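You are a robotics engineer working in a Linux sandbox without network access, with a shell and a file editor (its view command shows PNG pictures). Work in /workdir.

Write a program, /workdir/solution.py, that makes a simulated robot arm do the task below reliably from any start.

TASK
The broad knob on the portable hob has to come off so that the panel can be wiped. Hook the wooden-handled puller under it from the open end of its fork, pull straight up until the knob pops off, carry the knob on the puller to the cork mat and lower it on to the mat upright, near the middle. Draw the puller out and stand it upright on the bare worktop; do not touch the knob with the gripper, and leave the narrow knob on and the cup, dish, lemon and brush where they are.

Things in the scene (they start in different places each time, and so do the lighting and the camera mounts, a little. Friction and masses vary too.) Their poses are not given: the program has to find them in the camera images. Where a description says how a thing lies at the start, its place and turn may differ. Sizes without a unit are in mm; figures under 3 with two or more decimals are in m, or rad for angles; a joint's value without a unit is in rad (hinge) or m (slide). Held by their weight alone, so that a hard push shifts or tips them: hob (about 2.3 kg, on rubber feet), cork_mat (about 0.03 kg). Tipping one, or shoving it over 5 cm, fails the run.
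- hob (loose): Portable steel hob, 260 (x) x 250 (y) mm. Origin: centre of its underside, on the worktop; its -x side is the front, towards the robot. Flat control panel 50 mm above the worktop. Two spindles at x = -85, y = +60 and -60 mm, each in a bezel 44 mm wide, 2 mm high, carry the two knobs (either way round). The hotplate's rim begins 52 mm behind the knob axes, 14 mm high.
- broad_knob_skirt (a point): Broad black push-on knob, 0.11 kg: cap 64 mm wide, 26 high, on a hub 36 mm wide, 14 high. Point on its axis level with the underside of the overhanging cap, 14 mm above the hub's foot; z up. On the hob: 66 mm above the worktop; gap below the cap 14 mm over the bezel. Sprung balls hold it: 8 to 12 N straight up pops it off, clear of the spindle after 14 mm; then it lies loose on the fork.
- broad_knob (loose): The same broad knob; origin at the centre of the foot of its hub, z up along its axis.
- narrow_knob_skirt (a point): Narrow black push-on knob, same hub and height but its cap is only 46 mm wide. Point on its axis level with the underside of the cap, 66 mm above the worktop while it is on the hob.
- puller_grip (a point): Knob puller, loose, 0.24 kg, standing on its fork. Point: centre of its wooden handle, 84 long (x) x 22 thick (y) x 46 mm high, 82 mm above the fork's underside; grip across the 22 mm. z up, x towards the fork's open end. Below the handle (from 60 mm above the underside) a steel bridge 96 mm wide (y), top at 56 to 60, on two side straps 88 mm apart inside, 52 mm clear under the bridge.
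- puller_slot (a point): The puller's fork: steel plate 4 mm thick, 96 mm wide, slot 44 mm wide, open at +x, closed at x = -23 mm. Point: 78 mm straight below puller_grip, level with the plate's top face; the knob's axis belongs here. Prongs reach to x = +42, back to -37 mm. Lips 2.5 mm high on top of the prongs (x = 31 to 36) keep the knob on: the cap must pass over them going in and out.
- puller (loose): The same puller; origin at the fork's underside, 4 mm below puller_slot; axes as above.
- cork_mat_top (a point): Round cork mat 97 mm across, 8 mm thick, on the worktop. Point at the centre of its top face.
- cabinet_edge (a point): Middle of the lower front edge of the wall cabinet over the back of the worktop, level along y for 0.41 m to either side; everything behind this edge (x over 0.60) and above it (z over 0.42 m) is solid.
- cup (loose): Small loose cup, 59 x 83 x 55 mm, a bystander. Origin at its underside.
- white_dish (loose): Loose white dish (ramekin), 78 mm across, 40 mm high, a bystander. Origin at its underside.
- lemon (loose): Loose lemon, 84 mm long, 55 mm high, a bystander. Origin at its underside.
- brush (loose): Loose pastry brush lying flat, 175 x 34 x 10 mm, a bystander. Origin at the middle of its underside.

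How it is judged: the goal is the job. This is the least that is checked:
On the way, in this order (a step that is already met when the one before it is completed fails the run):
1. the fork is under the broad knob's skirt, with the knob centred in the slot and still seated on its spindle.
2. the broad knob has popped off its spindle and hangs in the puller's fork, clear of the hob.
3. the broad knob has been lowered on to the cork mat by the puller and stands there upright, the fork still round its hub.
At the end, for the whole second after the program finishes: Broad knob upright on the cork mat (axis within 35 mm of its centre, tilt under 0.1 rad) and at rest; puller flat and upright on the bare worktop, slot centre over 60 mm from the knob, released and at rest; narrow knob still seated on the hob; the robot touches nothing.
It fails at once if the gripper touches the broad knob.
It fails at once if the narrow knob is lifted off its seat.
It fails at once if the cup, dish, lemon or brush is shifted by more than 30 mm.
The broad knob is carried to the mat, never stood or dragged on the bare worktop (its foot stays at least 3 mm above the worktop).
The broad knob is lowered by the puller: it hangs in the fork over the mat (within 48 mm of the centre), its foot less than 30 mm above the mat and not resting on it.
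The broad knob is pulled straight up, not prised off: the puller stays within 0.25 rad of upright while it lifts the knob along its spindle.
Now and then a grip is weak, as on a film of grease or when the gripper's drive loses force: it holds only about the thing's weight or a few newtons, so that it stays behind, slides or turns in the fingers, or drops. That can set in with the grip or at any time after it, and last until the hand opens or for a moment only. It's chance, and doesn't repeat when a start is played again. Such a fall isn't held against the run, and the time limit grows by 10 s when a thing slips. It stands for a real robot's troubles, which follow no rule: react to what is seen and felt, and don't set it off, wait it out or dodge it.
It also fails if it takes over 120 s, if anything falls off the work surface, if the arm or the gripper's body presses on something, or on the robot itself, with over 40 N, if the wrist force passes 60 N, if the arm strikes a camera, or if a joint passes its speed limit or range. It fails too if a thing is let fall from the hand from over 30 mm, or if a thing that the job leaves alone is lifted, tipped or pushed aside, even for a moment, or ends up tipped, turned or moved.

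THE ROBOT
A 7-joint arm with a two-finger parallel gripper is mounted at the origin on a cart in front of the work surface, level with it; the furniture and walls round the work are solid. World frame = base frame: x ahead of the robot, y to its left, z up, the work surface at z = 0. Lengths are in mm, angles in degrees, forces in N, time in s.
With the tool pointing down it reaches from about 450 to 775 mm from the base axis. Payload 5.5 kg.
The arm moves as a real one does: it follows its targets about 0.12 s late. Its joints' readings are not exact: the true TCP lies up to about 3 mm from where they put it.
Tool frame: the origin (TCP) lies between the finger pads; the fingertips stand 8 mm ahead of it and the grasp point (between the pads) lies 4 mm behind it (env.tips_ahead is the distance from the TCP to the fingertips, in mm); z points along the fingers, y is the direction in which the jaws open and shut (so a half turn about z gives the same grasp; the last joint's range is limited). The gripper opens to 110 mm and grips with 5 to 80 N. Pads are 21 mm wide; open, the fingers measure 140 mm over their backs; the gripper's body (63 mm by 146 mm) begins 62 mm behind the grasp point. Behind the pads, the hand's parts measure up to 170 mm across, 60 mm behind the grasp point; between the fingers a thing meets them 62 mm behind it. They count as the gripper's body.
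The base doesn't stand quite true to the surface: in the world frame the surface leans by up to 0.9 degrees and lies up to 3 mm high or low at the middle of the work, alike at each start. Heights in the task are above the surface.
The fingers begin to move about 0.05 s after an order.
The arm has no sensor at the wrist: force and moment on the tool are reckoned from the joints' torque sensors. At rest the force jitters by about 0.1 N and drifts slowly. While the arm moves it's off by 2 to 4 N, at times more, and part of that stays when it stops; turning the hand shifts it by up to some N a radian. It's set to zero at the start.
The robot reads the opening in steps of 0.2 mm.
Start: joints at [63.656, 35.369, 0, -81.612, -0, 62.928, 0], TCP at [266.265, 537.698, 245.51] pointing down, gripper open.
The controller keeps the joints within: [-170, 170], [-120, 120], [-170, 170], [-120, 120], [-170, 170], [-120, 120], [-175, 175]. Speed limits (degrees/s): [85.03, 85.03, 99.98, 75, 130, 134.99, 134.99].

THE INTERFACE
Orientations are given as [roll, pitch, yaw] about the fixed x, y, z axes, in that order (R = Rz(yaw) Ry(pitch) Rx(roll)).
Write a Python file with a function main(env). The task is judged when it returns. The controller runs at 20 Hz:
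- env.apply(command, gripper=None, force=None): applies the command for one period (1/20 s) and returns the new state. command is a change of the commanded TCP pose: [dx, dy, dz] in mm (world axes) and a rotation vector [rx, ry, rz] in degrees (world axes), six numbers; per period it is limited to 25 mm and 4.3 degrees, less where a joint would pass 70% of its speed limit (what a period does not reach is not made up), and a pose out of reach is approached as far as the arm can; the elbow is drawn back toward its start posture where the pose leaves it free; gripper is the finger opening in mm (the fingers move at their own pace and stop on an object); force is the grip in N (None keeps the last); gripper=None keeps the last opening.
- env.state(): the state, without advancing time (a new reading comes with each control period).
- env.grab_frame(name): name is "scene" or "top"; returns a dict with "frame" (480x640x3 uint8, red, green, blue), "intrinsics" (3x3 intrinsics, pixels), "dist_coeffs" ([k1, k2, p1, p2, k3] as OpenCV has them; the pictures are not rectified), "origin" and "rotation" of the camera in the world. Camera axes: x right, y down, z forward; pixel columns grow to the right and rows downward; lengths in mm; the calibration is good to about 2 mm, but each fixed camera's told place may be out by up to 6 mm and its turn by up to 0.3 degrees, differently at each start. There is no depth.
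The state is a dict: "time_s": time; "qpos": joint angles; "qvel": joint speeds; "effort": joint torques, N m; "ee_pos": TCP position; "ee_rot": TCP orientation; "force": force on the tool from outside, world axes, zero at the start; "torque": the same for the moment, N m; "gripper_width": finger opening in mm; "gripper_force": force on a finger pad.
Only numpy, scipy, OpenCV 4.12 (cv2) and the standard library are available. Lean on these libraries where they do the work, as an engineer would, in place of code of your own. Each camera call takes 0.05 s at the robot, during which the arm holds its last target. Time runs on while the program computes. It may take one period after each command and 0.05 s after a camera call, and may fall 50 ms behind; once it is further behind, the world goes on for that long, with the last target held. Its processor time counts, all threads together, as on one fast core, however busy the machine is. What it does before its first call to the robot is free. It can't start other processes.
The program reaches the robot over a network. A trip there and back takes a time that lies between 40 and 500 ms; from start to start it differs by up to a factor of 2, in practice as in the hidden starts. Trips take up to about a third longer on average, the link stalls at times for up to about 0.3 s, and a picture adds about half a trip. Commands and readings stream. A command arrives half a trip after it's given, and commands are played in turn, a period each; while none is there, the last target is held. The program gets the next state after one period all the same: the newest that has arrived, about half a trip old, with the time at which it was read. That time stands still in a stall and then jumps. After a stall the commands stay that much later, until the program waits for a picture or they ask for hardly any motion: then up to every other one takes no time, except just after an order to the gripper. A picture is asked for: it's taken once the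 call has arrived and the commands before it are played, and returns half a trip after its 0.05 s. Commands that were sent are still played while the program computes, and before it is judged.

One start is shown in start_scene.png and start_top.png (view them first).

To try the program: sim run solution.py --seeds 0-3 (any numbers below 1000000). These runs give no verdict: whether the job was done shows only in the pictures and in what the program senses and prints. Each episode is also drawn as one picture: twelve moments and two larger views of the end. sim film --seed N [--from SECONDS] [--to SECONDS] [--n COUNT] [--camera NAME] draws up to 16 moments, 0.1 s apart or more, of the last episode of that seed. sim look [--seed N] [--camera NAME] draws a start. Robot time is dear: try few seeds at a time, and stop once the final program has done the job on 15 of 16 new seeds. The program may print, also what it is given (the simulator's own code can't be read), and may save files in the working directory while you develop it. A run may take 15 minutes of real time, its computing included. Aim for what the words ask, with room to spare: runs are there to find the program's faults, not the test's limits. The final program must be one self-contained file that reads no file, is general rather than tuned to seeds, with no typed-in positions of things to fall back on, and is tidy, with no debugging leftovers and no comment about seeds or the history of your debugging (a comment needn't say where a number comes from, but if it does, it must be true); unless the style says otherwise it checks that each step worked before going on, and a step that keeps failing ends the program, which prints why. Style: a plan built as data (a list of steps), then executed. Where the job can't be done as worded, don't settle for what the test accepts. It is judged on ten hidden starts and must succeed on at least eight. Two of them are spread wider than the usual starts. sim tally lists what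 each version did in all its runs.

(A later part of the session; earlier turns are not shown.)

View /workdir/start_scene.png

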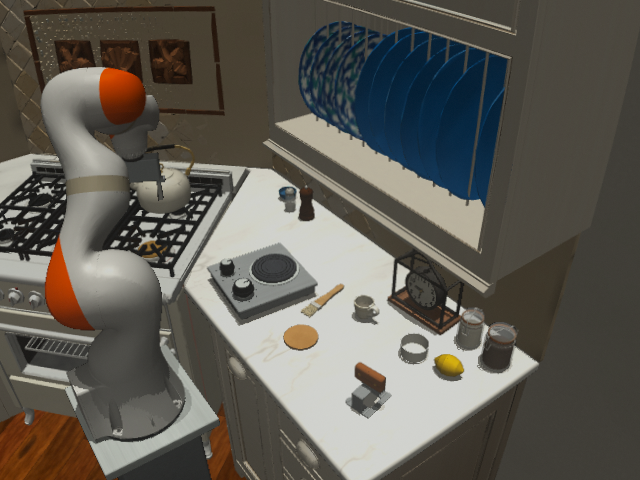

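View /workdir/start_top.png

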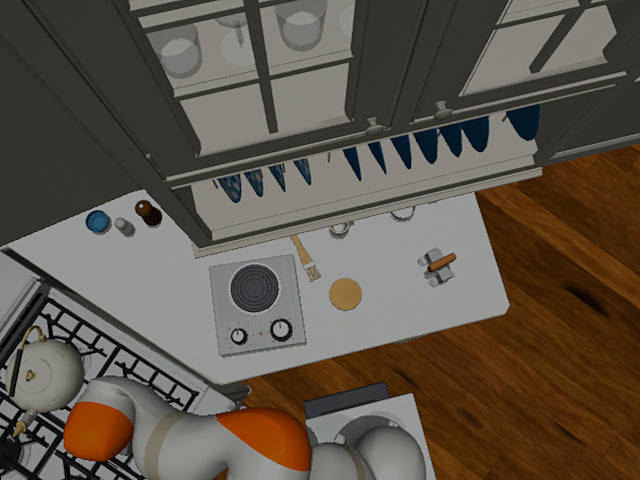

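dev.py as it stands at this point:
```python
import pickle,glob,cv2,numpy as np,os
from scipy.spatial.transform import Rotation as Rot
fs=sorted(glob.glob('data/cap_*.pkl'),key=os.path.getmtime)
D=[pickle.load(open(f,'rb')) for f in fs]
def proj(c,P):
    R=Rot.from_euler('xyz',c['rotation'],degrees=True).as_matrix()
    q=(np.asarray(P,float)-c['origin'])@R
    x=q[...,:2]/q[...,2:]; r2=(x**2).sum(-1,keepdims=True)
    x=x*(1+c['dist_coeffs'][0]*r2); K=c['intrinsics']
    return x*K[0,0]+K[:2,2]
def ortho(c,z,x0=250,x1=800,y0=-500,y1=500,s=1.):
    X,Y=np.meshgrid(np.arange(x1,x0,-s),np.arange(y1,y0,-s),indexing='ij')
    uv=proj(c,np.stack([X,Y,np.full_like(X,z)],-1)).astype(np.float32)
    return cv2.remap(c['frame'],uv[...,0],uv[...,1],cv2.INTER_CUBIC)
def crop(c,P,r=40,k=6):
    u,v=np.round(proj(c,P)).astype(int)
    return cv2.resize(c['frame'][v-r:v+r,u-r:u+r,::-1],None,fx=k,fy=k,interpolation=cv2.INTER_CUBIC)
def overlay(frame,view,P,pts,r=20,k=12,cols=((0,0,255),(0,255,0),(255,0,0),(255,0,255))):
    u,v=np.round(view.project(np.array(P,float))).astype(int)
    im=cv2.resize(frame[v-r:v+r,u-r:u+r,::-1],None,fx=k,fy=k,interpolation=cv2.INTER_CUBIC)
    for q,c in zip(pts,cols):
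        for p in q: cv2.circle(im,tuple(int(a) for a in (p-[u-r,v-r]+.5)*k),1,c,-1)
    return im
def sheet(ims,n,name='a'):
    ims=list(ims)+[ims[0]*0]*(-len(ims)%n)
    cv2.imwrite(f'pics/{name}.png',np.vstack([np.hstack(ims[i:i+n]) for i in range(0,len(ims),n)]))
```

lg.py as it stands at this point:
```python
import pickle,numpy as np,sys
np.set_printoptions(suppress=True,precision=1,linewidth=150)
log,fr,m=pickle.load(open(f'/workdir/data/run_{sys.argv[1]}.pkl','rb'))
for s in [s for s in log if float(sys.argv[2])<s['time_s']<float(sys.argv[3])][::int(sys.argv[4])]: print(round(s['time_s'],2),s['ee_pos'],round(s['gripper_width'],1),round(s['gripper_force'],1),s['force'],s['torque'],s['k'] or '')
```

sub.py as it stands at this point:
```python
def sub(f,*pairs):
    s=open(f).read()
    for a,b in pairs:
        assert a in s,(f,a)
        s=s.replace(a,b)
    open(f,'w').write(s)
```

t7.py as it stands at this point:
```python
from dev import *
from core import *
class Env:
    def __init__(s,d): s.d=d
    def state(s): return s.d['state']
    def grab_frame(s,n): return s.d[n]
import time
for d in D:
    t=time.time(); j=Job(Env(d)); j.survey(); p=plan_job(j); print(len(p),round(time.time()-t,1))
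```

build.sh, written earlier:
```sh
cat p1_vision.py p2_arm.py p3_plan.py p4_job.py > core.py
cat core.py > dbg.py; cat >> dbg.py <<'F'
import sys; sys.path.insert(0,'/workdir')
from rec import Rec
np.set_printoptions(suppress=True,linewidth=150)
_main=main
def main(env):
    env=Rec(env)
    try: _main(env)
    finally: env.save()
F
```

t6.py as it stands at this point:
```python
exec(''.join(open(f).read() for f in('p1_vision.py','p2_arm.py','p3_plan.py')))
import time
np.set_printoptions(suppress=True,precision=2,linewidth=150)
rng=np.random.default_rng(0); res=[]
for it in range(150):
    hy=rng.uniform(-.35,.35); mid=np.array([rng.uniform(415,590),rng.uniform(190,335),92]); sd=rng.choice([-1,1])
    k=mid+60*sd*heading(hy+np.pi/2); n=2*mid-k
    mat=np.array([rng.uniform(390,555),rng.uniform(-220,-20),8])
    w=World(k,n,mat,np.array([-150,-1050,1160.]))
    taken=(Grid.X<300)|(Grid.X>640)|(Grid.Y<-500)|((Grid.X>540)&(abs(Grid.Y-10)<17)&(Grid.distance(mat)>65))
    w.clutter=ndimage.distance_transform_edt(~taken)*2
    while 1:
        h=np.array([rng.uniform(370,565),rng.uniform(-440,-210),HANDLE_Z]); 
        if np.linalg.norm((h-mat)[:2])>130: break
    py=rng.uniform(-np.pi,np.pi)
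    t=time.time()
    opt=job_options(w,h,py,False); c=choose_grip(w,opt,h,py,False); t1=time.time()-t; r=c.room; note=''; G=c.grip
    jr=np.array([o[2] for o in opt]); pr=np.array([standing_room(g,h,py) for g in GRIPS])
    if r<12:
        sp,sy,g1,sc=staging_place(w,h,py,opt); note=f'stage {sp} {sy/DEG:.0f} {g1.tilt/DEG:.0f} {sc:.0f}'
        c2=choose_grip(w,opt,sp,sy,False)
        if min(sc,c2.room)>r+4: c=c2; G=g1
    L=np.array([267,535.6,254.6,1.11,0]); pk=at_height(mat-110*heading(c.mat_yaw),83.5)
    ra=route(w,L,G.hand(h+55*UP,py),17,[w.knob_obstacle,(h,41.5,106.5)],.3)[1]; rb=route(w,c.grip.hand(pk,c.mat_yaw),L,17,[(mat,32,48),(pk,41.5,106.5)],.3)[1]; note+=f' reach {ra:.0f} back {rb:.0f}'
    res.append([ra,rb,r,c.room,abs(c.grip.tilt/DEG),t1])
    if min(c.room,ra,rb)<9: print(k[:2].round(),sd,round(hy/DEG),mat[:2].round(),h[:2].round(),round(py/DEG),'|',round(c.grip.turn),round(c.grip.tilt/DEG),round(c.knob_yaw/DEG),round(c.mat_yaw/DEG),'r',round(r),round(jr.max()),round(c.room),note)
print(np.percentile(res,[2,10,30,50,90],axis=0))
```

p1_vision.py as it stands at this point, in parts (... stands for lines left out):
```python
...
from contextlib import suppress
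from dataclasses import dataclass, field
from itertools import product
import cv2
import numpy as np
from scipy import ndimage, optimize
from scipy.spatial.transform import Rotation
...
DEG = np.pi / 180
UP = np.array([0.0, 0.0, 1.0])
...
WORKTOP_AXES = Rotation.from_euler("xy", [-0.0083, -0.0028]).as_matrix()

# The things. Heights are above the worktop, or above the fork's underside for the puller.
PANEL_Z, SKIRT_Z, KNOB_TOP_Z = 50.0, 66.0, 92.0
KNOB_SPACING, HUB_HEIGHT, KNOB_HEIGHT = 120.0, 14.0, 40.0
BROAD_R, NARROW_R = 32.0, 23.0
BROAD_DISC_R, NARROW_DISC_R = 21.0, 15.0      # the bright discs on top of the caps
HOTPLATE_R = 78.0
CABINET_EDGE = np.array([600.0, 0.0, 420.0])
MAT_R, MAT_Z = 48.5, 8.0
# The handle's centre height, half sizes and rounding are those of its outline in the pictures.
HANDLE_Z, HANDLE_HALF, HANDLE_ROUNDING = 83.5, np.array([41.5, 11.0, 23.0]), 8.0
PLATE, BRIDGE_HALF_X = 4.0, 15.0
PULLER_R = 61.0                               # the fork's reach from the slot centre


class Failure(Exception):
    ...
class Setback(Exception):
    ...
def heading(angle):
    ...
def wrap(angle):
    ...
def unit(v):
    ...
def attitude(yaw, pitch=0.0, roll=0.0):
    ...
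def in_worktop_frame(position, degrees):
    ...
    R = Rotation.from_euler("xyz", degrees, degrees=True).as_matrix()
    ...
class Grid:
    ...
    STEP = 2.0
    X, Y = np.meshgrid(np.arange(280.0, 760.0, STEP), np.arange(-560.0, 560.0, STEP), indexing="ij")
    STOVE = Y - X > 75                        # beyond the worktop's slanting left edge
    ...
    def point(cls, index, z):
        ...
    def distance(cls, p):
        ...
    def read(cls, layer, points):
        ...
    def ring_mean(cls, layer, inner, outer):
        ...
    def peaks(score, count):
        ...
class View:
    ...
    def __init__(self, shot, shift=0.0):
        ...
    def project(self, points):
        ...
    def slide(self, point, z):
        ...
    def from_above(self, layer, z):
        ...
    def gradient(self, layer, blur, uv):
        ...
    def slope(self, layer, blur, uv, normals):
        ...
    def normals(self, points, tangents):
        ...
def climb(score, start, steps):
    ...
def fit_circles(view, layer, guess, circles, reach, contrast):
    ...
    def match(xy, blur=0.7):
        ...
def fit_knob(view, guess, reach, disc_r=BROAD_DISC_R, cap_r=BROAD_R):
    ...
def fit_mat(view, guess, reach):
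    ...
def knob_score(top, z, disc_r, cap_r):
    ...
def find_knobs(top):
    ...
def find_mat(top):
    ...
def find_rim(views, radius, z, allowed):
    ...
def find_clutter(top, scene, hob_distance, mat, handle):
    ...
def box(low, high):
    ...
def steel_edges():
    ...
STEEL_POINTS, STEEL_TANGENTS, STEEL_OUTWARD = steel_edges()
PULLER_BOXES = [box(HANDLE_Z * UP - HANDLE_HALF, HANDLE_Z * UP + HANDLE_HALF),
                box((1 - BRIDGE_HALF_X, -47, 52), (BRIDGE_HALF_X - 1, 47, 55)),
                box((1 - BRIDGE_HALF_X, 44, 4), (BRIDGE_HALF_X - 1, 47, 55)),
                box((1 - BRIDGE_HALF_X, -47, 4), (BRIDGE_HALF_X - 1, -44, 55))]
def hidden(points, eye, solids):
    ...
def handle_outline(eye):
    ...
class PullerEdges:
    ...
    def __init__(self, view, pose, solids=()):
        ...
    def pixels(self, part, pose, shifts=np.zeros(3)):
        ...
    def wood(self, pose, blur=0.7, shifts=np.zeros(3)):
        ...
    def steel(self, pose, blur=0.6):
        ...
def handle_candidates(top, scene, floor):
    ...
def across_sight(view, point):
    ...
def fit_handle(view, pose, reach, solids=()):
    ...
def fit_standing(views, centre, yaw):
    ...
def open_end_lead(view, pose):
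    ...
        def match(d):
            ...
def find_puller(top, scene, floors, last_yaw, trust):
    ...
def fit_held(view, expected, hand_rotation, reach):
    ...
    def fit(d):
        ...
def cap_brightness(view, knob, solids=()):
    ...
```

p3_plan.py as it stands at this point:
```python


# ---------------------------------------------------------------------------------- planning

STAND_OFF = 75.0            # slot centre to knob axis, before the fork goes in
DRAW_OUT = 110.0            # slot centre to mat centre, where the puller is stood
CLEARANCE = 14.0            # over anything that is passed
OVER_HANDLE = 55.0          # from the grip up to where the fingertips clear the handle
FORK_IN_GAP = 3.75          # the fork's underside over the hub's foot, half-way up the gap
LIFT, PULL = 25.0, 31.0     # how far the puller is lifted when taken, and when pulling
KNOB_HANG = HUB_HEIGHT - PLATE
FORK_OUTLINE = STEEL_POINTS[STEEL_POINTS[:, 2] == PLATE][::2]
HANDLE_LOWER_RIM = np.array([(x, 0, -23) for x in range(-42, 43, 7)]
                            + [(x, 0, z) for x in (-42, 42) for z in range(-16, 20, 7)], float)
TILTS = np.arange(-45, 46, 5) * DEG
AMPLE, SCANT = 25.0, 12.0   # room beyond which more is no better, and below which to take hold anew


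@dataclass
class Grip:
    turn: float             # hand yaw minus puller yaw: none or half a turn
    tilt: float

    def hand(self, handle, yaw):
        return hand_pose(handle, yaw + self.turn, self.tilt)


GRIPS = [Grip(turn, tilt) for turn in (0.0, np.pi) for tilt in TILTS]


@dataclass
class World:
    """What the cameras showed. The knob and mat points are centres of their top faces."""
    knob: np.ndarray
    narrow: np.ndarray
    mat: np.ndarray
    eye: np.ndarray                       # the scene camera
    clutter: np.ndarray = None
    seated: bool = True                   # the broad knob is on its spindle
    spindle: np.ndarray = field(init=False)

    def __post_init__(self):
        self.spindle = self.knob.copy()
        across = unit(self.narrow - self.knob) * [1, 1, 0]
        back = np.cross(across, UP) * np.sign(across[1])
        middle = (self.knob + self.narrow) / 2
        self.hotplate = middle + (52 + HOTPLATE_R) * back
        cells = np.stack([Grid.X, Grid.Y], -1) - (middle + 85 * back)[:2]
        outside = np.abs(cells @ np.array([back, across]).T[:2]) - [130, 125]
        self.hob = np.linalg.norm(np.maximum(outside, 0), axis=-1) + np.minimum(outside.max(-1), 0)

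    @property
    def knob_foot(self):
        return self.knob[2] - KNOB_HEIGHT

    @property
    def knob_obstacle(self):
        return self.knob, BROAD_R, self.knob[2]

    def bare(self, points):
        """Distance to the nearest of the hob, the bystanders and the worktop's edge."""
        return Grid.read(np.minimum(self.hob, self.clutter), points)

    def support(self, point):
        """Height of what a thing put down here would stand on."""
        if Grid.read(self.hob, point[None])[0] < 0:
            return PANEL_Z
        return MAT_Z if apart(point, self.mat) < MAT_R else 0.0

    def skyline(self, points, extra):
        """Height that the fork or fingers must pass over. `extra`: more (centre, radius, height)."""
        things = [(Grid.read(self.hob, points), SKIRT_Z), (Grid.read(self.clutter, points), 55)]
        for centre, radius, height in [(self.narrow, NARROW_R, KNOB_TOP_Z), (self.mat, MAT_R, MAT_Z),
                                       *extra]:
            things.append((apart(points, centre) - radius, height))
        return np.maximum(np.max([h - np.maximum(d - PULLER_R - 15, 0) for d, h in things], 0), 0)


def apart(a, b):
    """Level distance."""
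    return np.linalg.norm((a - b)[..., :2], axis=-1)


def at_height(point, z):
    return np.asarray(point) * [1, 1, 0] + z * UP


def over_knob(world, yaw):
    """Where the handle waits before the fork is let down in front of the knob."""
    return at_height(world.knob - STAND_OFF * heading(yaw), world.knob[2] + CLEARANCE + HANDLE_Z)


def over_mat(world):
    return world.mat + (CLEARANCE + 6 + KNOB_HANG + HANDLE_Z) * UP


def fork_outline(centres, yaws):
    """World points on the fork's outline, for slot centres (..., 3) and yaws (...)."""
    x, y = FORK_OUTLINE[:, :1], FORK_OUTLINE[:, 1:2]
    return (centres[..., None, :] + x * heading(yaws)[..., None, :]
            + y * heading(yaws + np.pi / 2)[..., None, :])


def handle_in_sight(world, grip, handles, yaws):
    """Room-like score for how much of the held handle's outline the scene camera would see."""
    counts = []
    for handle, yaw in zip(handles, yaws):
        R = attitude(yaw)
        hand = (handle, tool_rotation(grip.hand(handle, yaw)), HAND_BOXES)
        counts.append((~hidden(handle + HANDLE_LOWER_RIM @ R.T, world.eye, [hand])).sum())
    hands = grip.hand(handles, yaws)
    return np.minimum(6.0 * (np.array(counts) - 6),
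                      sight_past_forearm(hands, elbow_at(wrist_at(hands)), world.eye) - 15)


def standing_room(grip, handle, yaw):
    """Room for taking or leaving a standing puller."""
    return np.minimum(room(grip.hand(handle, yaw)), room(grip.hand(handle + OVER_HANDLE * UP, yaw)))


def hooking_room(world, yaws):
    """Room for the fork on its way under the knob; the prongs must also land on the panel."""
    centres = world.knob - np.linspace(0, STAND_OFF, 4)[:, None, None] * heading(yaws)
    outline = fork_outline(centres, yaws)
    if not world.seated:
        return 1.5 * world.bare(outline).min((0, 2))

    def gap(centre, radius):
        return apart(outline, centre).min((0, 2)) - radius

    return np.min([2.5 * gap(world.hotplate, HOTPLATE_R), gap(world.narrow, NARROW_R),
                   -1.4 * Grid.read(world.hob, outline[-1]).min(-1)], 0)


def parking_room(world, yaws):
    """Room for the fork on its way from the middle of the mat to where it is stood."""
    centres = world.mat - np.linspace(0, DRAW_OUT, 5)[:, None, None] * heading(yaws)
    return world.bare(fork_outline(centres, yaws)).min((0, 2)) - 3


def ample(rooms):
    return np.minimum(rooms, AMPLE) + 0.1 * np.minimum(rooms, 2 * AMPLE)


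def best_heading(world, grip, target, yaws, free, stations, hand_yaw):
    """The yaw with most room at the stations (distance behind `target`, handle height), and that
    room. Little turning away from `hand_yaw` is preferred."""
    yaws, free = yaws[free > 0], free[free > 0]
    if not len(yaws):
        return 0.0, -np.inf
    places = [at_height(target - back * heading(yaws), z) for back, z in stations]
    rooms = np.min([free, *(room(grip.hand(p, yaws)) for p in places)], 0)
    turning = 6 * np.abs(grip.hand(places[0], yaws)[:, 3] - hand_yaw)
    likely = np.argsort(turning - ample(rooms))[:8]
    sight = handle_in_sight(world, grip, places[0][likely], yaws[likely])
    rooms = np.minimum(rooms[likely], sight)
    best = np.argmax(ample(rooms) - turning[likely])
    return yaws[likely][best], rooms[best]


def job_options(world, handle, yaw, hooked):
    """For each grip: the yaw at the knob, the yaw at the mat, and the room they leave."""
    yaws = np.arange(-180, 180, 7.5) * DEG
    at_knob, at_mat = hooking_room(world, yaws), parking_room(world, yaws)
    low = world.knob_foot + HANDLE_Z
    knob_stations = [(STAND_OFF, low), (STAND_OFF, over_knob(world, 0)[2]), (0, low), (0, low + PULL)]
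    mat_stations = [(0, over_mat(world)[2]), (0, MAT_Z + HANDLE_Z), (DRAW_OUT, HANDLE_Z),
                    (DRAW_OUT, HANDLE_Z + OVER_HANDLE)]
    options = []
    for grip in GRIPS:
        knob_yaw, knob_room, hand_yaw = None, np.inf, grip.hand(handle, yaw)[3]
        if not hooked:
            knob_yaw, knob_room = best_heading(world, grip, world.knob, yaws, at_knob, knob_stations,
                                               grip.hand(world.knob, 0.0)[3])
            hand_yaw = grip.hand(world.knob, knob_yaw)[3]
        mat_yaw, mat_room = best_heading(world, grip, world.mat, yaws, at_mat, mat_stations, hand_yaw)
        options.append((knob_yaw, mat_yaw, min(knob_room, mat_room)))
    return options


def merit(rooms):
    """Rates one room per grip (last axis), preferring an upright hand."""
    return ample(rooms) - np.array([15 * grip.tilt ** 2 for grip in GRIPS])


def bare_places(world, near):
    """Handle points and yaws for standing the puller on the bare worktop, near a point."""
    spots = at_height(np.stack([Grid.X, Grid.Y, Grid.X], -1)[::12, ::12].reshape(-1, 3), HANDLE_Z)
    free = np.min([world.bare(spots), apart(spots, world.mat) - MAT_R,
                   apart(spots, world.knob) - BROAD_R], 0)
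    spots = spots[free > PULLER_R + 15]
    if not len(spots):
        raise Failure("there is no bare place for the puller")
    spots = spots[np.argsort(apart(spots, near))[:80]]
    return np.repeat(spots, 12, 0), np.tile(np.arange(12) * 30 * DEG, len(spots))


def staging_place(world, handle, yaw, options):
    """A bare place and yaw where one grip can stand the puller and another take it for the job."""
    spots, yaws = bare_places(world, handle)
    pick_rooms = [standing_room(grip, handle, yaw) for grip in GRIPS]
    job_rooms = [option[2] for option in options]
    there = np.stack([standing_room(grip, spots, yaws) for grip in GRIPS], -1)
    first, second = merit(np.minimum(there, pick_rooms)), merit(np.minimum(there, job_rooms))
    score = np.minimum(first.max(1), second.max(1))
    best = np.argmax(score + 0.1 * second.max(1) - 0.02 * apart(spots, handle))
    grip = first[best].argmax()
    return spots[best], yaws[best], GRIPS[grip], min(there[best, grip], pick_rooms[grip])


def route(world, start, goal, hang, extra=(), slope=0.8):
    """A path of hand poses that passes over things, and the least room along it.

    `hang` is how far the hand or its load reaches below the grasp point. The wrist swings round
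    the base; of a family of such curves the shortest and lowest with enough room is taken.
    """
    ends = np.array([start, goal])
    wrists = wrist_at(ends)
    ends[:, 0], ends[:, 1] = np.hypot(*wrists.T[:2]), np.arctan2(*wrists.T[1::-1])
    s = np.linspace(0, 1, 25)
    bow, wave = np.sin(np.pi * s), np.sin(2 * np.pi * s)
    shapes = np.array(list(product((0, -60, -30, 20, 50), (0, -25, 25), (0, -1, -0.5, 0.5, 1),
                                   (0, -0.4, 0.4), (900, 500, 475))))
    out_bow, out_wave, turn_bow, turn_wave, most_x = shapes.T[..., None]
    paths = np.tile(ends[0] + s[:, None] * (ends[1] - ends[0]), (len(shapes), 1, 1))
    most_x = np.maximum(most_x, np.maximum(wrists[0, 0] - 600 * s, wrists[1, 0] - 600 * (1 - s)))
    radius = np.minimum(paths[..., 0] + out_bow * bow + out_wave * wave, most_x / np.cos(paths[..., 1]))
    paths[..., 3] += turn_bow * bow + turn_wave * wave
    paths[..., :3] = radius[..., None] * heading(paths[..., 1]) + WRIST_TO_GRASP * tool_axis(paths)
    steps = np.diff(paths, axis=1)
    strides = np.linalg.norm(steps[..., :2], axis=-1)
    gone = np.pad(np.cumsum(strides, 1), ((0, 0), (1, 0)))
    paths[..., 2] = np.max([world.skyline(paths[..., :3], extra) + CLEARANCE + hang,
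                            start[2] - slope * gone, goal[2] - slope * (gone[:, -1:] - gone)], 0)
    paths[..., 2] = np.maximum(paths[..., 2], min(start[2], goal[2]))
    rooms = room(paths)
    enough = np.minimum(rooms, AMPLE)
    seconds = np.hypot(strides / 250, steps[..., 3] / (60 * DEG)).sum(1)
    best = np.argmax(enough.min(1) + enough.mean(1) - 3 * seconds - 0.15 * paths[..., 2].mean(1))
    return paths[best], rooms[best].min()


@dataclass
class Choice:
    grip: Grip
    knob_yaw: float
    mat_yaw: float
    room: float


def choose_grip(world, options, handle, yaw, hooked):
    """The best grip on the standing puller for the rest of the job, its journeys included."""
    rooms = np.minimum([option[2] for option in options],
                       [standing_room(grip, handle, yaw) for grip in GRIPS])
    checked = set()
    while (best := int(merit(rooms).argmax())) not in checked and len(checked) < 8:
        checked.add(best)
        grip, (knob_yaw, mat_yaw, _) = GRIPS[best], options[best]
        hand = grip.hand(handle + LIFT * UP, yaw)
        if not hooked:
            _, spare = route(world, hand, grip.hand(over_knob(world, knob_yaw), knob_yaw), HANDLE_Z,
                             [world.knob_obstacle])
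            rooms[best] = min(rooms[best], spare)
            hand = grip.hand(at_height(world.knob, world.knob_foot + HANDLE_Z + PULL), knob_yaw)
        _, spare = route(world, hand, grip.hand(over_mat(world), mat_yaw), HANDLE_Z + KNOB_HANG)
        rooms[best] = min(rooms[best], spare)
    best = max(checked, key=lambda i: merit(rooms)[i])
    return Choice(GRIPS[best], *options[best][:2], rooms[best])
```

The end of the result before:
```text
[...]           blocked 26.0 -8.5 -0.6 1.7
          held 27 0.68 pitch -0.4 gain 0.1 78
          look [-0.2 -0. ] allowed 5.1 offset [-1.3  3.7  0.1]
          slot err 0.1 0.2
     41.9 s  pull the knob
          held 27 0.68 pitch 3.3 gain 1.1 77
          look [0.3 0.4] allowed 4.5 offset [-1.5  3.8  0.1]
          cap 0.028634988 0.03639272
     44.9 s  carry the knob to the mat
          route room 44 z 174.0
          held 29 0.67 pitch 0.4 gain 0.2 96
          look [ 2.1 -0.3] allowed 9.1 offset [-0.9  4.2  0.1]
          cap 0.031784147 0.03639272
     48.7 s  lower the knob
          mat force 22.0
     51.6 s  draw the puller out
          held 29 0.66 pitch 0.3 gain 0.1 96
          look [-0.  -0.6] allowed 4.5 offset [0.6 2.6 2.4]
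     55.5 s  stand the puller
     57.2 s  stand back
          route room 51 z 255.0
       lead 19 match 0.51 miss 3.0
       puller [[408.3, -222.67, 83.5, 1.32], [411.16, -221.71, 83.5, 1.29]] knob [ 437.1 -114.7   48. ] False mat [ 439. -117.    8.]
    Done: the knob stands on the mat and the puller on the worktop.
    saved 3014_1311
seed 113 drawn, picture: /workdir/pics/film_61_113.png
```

```bash
cd /workdir; python3 - <<'E'
import cv2,numpy as np
a=cv2.imread('pics/c.png'); b=cv2.imread('pics/s42.png')
ims=[cv2.resize(a[885:975,805:895],(540,540),interpolation=cv2.INTER_CUBIC)]
for (x,y) in((568,175),(168,475),(568,475)): ims.append(cv2.resize(b[y-30:y+30,x-30:x+30],(540,540),interpolation=cv2.INTER_CUBIC))
b=cv2.imread('pics/s22.png')
for (x,y) in((568,175),(968,175),(168,475),(968,475)): ims.append(cv2.resize(b[y-30:y+30,x-30:x+30],(540,540),interpolation=cv2.INTER_CUBIC))
cv2.imwrite('pics/a.png',np.vstack([np.hstack(ims[:4]),np.hstack(ims[4:])]))
E
cat > t10.py <<'E'
from dev import *
import core
from core import *
core.DBG=0
np.set_printoptions(suppress=True,precision=1,linewidth=170)
for fn in sorted(glob.glob('data/run_*.pkl')):
    log,fr,m=pickle.load(open(fn,'rb'))
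    b,n=find_knobs(View(fr[0])); a=unit(n-b); hy=np.arctan2(*(np.cross(a,UP)*np.sign(a[1]))[1::-1])
    P=np.array([s['ee_pos'] for s in log]);F=np.array([s['force'] for s in log]);V=np.diff(P,axis=0)
    i=np.where((abs(np.hypot(V[:,0],V[:,1])-.8)<.05)&(abs(V[:,2])<.05)&(apart(P[1:],b)<90))[0]
    if len(i)<30: continue
    y=np.arctan2(*np.median(V[i],0)[1::-1]); f=(F[i]-np.median(F[i[:25]],0))@attitude(y); d=(b-P[i])@heading(y); k=f[:,0].argmin(); l=abs(f[:,1]).argmax()
    print(fn[9:18],round((y-hy)/DEG),'axial',f[k],round(d[k]),'lat',f[l],round(d[l]))
E
python3 t10.py; python3 lg.py 3014_1311 37.8 41.5 2
```

View /workdir/pics/a.png

```text
2650_1158 -14 axial [-2.  -0.5  1.5] 5 lat [-0.2  1.5  0.1] 66
2662_1270 -15 axial [-0.9 -0.4  0.3] 49 lat [1.5 1.4 0.3] 6
2674_1206 -9 axial [-0.7  0.4 -0.5] 65 lat [-0.4  1.8  0.3] 25
2683_1189 -11 axial [-2.8  1.8  1.3] 5 lat [-2.8  1.8  1.3] 5
2720_1129 -7 axial [-0.8  0.3  0.7] 49 lat [-0.2  1.7  0.2] 16
2752_1019 -12 axial [-1.7 -0.3 -0.5] 33 lat [ 0.5 -1.2  0.6] 72
2770_1147 93 axial [-1.6 -0.2  0. ] 71 lat [ 1.1  1.1 -0.2] 38
2800_1169 9 axial [-1.4  1.   0.7] 33 lat [-0.8  1.5  0.2] 32
2910_1327 110 axial [-1.7  0.2 -0.5] 19 lat [ 0.1  1.6 -0.3] 3
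2921_1309 14 axial [-1.2  0.7  0.1] 76 lat [0.4 1.8 0.6] 21
2923_1143 13 axial [-1.3 -0.   0.6] 52 lat [-0.1  1.5 -0.6] 8
2929_1202 -4 axial [-2.6 -0.7  0.8] 44 lat [ 0.2 -2.1 -0.6] 2
3014_1311 42 axial [-3.4 -0.8  0.2] 31 lat [ 0.3 -1.9 -0.4] 24
37.84 [464.8  94.  134.2] 21.8 70.0 [-0.4 -0.6 -1.7] [0.2 0.4 0.2] 
37.94 [465.9  95.1 134.2] 21.8 70.0 [-0.3 -0.8 -2.1] [0.1 0.3 0.2] 
38.04 [467.1  96.2 134.2] 21.8 70.0 [-1.2 -0.  -2. ] [0.1 0.4 0.3] 
38.14 [468.2  97.4 134.2] 21.8 70.0 [-1.5 -0.6 -2.1] [0.1 0.3 0.4] 
38.24 [469.3  98.5 134.2] 21.8 70.0 [-0.5 -1.3 -2. ] [0.1 0.3 0.4] 
38.34 [470.4  99.6 134.2] 21.8 70.0 [-0.9 -1.4 -1.1] [0.2 0.6 0.4] 
38.44 [471.6 100.7 134.2] 21.8 70.0 [-1.3 -1.4 -1.4] [0.  0.6 0.3] 
38.54 [472.5 101.8 134.1] 21.8 70.0 [-2.4 -3.7 -2. ] [-0.5  0.8  0.4] 
38.64 [473.6 102.9 134.1] 21.8 70.0 [-4.5 -5.5 -0.5] [-0.6  1.3  0.8] 
38.74 [474.5 103.8 134. ] 21.8 70.0 [-6.3 -7.9  0.7] [-1.4  1.7  0.6] 
38.84 [475.6 104.8 134. ] 21.8 70.0 [ -7.3 -10.3   1.4] [-2.   2.   0.6] 
38.94 [477.  106.3 134. ] 21.8 70.0 [-0.7 -2.  -2.7] [-0.1  0.5  0.3] 
39.04 [478.4 107.5 134.1] 21.8 70.0 [ 0.5 -2.4 -2.8] [-0.2  0.1  0.3] 
39.14 [478.4 107.6 134.1] 21.8 70.0 [ 1.2 -1.2 -2.5] [-0.1  0.   0.3] 
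39.24 [476.7 105.9 134.1] 21.8 70.0 [ 0.7 -0.4 -1.9] [ 0.1  0.3 -0. ] 
39.34 [474.7 103.8 134.2] 21.8 70.0 [ 0.2  0.4 -2.2] [ 0.1  0.3 -0.1] 
39.44 [472.6 101.8 134.2] 21.8 70.0 [ 0.1  0.9 -1.6] [ 0.2  0.4 -0.3] 
39.54 [471.5 100.6 134.2] 21.8 70.0 [ 0.5  0.1 -1.5] [ 0.2  0.5 -0.3] 
39.64 [471.3 100.4 134.2] 21.8 70.0 [ 0.6  0.6 -1.1] [ 0.3  0.5 -0.3] 
39.74 [471.2 100.4 134.2] 21.8 70.0 [ 0.8  0.3 -1.1] [ 0.3  0.5 -0.3] 
39.84 [471.2 100.4 134.2] 21.8 70.0 [ 0.7  0.4 -1.2] [ 0.3  0.5 -0.3] 
39.94 [471.2 100.3 134.2] 21.8 70.0 [ 0.2  0.9 -1.4] [ 0.2  0.4 -0.2] 
40.04 [471.8 100.6 134.2] 21.8 70.0 [-0.6  1.  -1.5] [ 0.3  0.5 -0.2] 
40.14 [472.8 101.5 134.2] 21.8 70.0 [-0.3  0.1 -1.5] [ 0.2  0.5 -0. ] 
40.24 [473.9 102.6 134.1] 21.8 70.0 [-0.2  0.8 -1.3] [ 0.3  0.6 -0.1] 
40.34 [475.  103.8 134.1] 21.8 70.0 [-0.7 -0.2 -1.4] [0.3 0.5 0.2] 
40.44 [476.1 104.9 134.1] 21.8 70.0 [-0.2 -0.6 -1.4] [0.3 0.5 0.2] 
40.54 [477.3 106.  134.1] 21.8 70.0 [-1.2 -0.2 -2.1] [0.2 0.4 0.2] 
40.64 [478.4 107.2 134.1] 21.8 70.0 [-1.  -0.9 -2.7] [-0.   0.3  0.4] 
40.74 [479.5 108.3 134.1] 21.8 70.0 [-0.7 -1.5 -1.2] [0.3 0.6 0.4] 
40.84 [480.6 109.4 134.1] 21.8 70.0 [-0.8 -0.5 -2.1] [0.1 0.4 0.2] 
40.94 [481.8 110.6 134.1] 21.8 70.0 [-0.4  0.1 -1.8] [0.2 0.5 0. ] 
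41.04 [482.9 111.7 134.1] 21.8 70.0 [-0.8 -0.2 -2.2] [0.2 0.5 0.2] 
41.14 [484.  112.8 134.1] 21.8 70.0 [-1.3  0.2 -1.7] [0.2 0.5 0.2] 
41.24 [485.1 114.  134.1] 21.8 70.0 [-2.1  0.3 -1.9] [0.2 0.5 0.3] 
41.34 [486.3 115.1 134.1] 21.8 70.0 [-2.2  0.1 -2. ] [0.2 0.5 0.4] 
41.44 [487.4 116.2 134.1] 21.8 70.0 [-1.4 -0.7 -1.4] [0.3 0.6 0.4]
```

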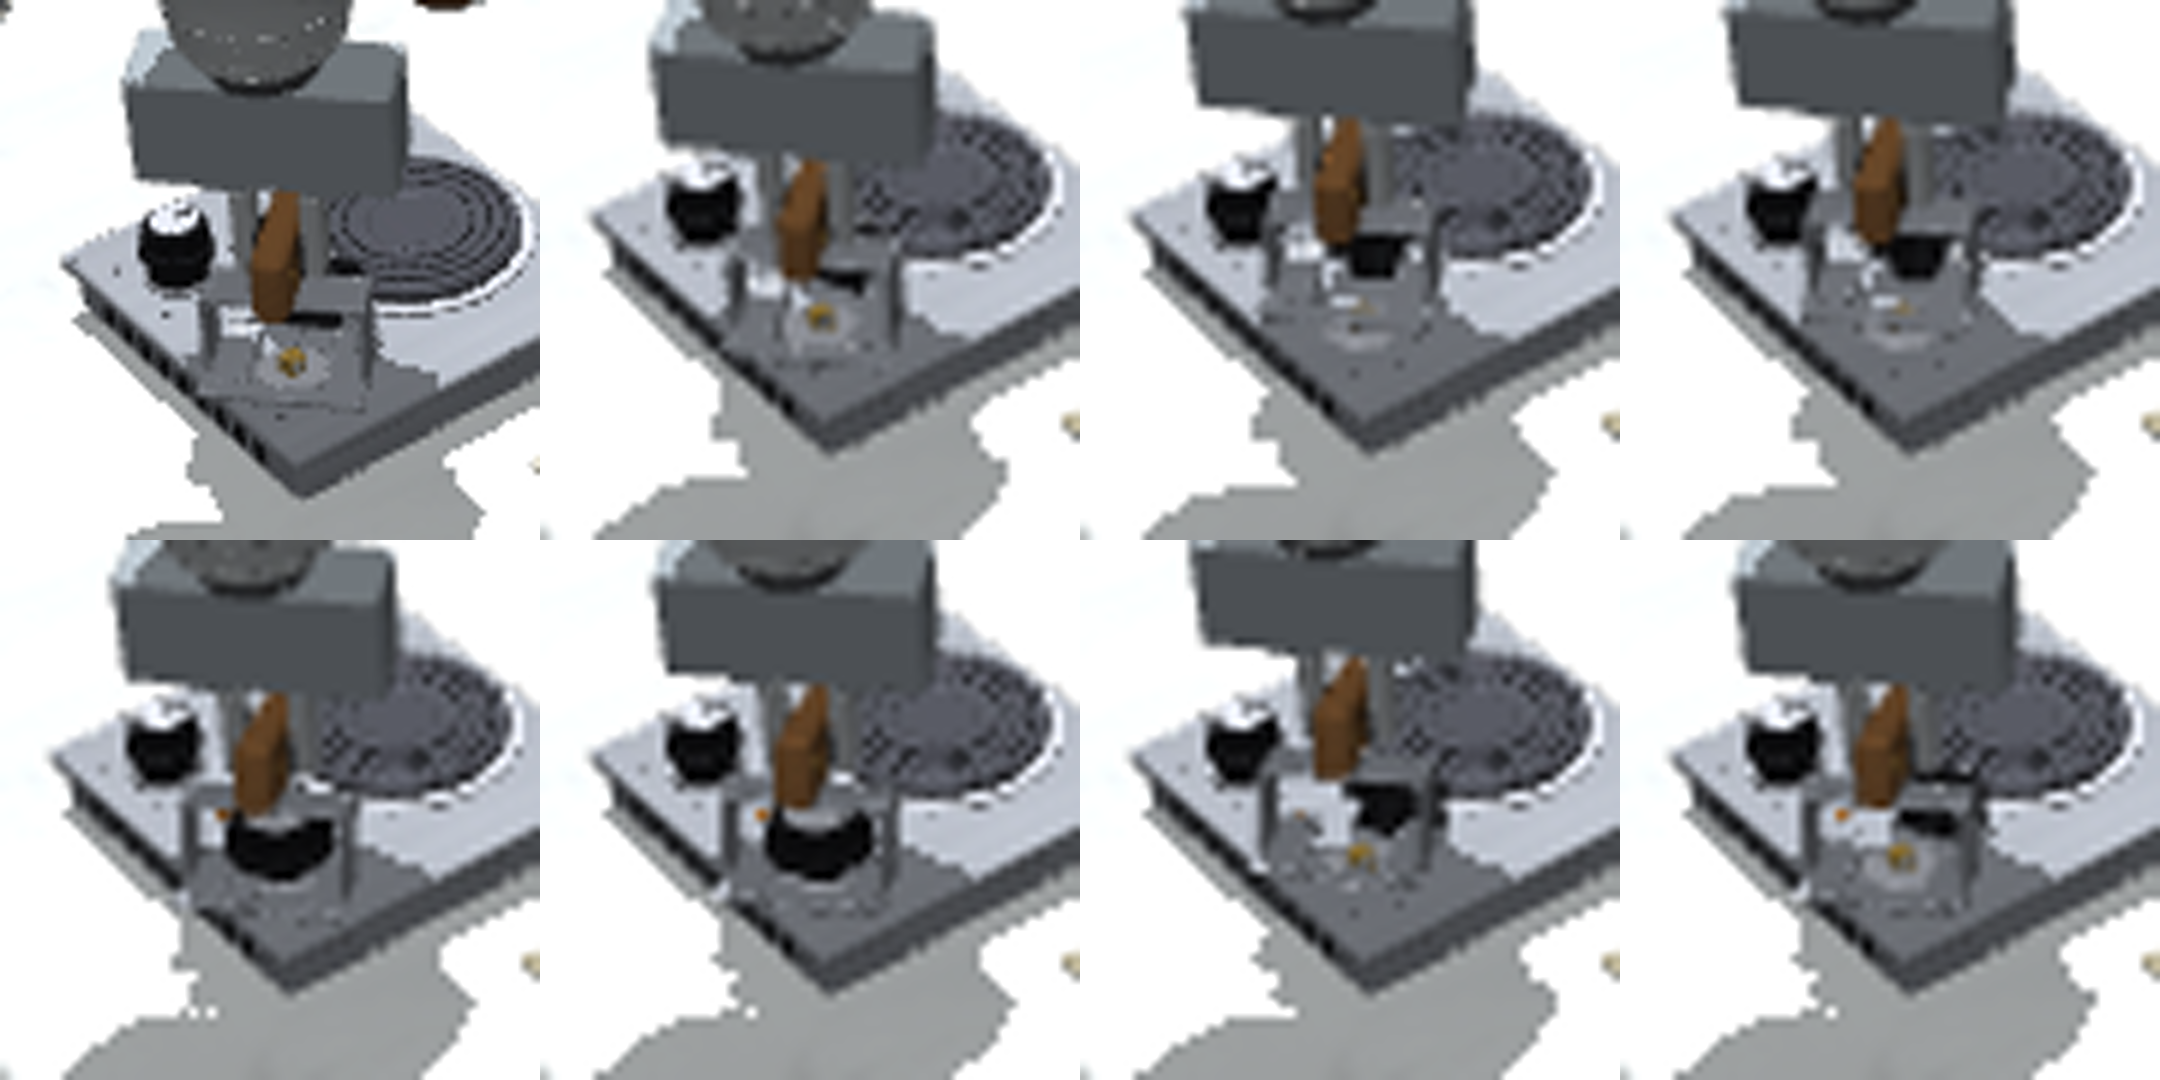

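```bash
cd /workdir; cp dbg.py probe.py; cat >> probe.py <<'E'
_hook=Job.hook_knob
def hook(self):
    _hook(self); arm=self.arm; h0=arm.hand.copy()
    for a in (np.pi/2,-np.pi/2,0):
        d=heading(self.yaw+a); f0=arm.force; row=[]
        for s in range(1,9):
            arm.send(h0+np.r_[s*d,0,0]); arm.hold(.55); row.append(round(float((f0-arm.force)@d),1))
            if row[-1]>9: break
        print('PROBE',round(a/DEG),row); arm.stream([h0],20); arm.hold(.6)
    raise Failure('probe over')
Job.hook_knob=hook
E
sim run probe.py --seeds 113 | grep 'PROBE\|blocked\|slot\|choice\|Setb'
```

```text
       choice 0.0 5 45 75 room 30
          slot err -0.0 -0.1
    PROBE 90 [2.6, 5.6, 8.4, 8.6, 8.3, 8.3, 7.6, 7.8]
    PROBE -90 [0.9, 0.8, 0.2, -0.2, -0.7, -0.7, -1.2, -1.5]
    PROBE 0 [0.7, 1.6, 1.9, 2.3, 2.5, 4.2, 6.4, 9.3]
```

```bash
cd /workdir; cat > t11.py <<'E'
from dev import *
import core
from core import *
core.DBG=0
np.set_printoptions(suppress=True,precision=1,linewidth=170)
log,fr,m=pickle.load(open('data/run_3014_1311.pkl','rb'))
top,sc=View(fr[0]),View(fr[1]); b,n=find_knobs(top); a=np.linspace(0,6.28,40)
bs,q=fit_knob(sc,b,26); ns,q2=fit_knob(sc,n,26,15,23); print(b,n,bs-b,ns-n,q,q2,fit_mat(sc,find_mat(top),26)[0]-find_mat(top))
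ims=[overlay(fr[0]['frame'],top,(b+n)/2,[top.project(b+21*heading(a)),top.project(n+15*heading(a))],36,9),overlay(fr[1]['frame'],sc,(b+n)/2,[sc.project(bs+21*heading(a)),sc.project(ns+15*heading(a)),sc.project(bs+32*heading(a)-26*UP)],36,9)]
for f in fr[-2:]:
    s=f['state'];v=View(f); p,R=in_worktop_frame(s['ee_pos'],s['ee_rot']); g=p-4*R[:,2]; yaw=np.arctan2(-R[0,1],R[1,1])
    q,_=fit_held(v,np.r_[g,yaw,0,0],R,20); e=PullerEdges(v,q,[(q[:3],R,HAND_BOXES)]); print(q[:3]-g,s['gripper_width'],s['torque'],s['qpos'])
    ims.append(overlay(f['frame'],v,g-35*UP,[e.pixels(0,q),e.pixels(1,q),v.project(bs+32*heading(a)-26*UP)],27,12))
sheet(ims,2)
E
python3 t11.py
```

View /workdir/pics/a.png

```text
[497.  121.9  92. ] [491.6 241.8  92. ] [-10.2   5.    0. ] [-12.2   3.7   0. ] 0.5427108790686295 0.46762425416722825 [-11.5  -0.1   0. ]
[-7.8  4.4  0.1] 21.78 [0.1 0.3 0.3] [   6.4   27.3    1.3 -116.9    3.7   31.8  -40.5]
[-7.9  4.6  0. ] 21.78 [-0.3 -0.   0.4] [  11.9   32.9    1.2 -106.6    2.5   36.3  -34.1]
```

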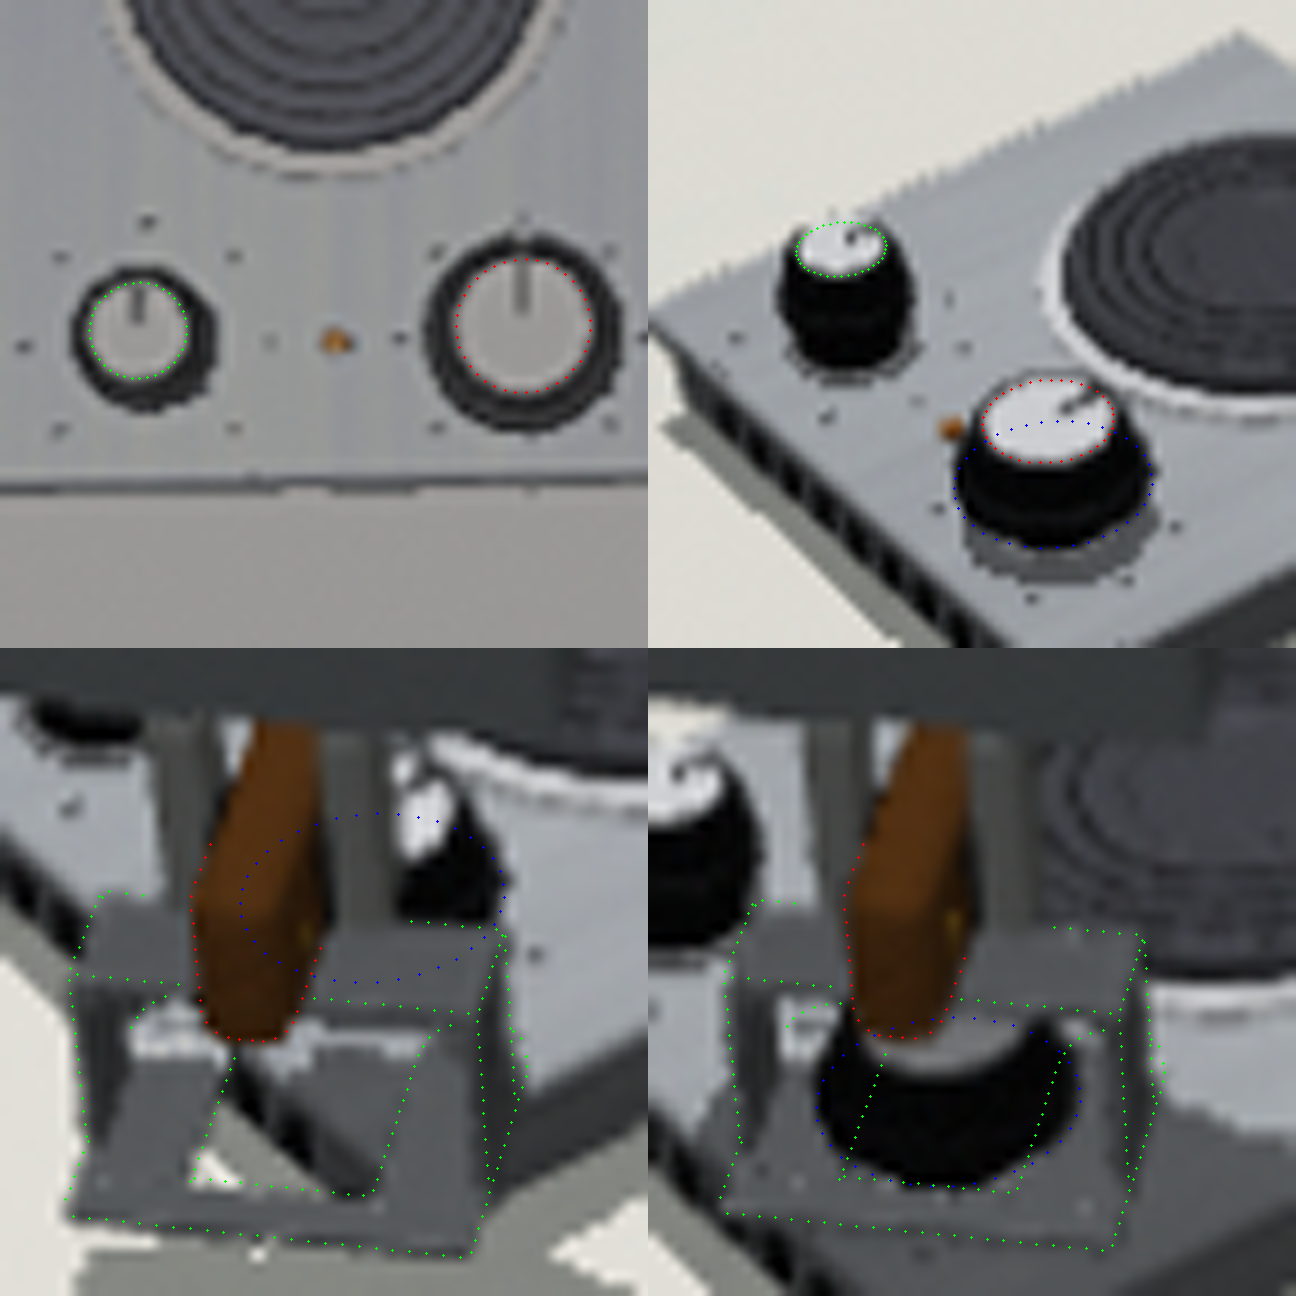

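```bash
cd /workdir; python3 - <<'E'
from sub import sub
sub('p1_vision.py',("HOTPLATE_R = 78.0\n","HOTPLATE_R = 78.0\nHUB_HALF, SLOT_HALF = 16.0, 22.0              # by touch the hub acts as a square, in line with the hob\n"))
sub('p3_plan.py',
("        self.hotplate = middle","        self.hob_yaw = np.arctan2(back[1], back[0])\n        self.hotplate = middle"),
('''    """Room for the fork on its way under the knob; the prongs must also land on the panel."""''','''    """Room for the fork on its way under the knob.

    The prongs must also land on the panel, and the slot pinches the hub if it comes in aslant.
    """'''),
('''    return np.min([2.5 * gap(world.hotplate, HOTPLATE_R), gap(world.narrow, NARROW_R),
                   -1.4 * Grid.read(world.hob, outline[-1]).min(-1)], 0)''','''    play = SLOT_HALF - HUB_HALF * np.abs(heading(yaws - world.hob_yaw)).sum(-1)
    return np.min([2.5 * gap(world.hotplate, HOTPLATE_R), gap(world.narrow, NARROW_R),
                   -2 * Grid.read(world.hob, outline[-1]).min(-1), 4 + 6 * play], 0)'''),
("np.arange(-180, 180, 7.5) * DEG","world.hob_yaw + np.arange(-180, 180, 5) * DEG"))
sub('t6.py',("res.append([ra,","res.append([45-abs((c.knob_yaw-hy)/DEG%90-45),ra,"),("if min(c.room,ra,rb)<9","if min(c.room,ra,rb)<9 or res[-1][0]>21"),("50,90]","50,90,98]"))
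E
sh build.sh; python3 t7.py | grep 'choice'; python3 t6.py
```

```text
   choice 0.0 10 6 66 room 26
   choice 0.0 5 88 38 room 21
   choice 0.0 15 85 40 room 28
   choice 0.0 10 2 52 room 4
   choice 3.141592653589793 -10 -11 84 room 27
   choice 0.0 15 -16 34 room 25
   choice 0.0 10 2 37 room 24
   choice 0.0 -40 108 108 room 8
   choice 0.0 10 2 7 room 29
   choice 0.0 20 2 -78 room 30
   choice 0.0 5 -4 26 room 26
   choice 0.0 5 -7 83 room 25
   choice 0.0 15 0 -50 room 25
   choice 0.0 -25 -91 -81 room 25
[602. 155.] -1 19 [550. -42.] [ 530. -330.] -96 | 0 20 4 59 r 1 9 9 stage [ 496.  -320.    83.5] 270 -45 20 reach 20 back 51
[463. 195.] -1 -18 [551. -65.] [ 430. -378.] 131 | 3 -20 -33 57 r 7 7 7 stage [ 424.  -368.    83.5] 0 -10 38 reach 17 back 32
[470. 132.] -1 -16 [ 531. -192.] [ 560. -324.] 91 | 0 15 79 44 r -2 27 26 stage [ 544.  -320.    83.5] 0 45 6 reach 4 back 45
[424. 333.] 1 17 [ 505. -193.] [ 546. -361.] -94 | 0 -45 -68 -78 r 6 28 6 stage [ 544.  -368.    83.5] 120 45 9 reach 9 back 21
[553. 386.] 1 19 [ 490. -117.] [ 532. -290.] -91 | 3 -45 14 -71 r 8 29 8 stage [ 496.  -296.    83.5] 270 -45 12 reach 8 back 34
[[ 0.   10.15 19.95 -0.34  8.66  0.    0.21]
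 [ 5.   19.87 28.75  6.85 14.44  5.    0.27]
 [ 5.   28.32 35.66 18.3  22.65 10.    0.34]
 [ 5.   34.28 40.29 25.42 26.17 15.    0.4 ]
 [10.   45.49 51.45 29.18 29.18 25.    0.5 ]
 [15.   51.45 51.45 30.82 30.82 35.1   0.6 ]]
```

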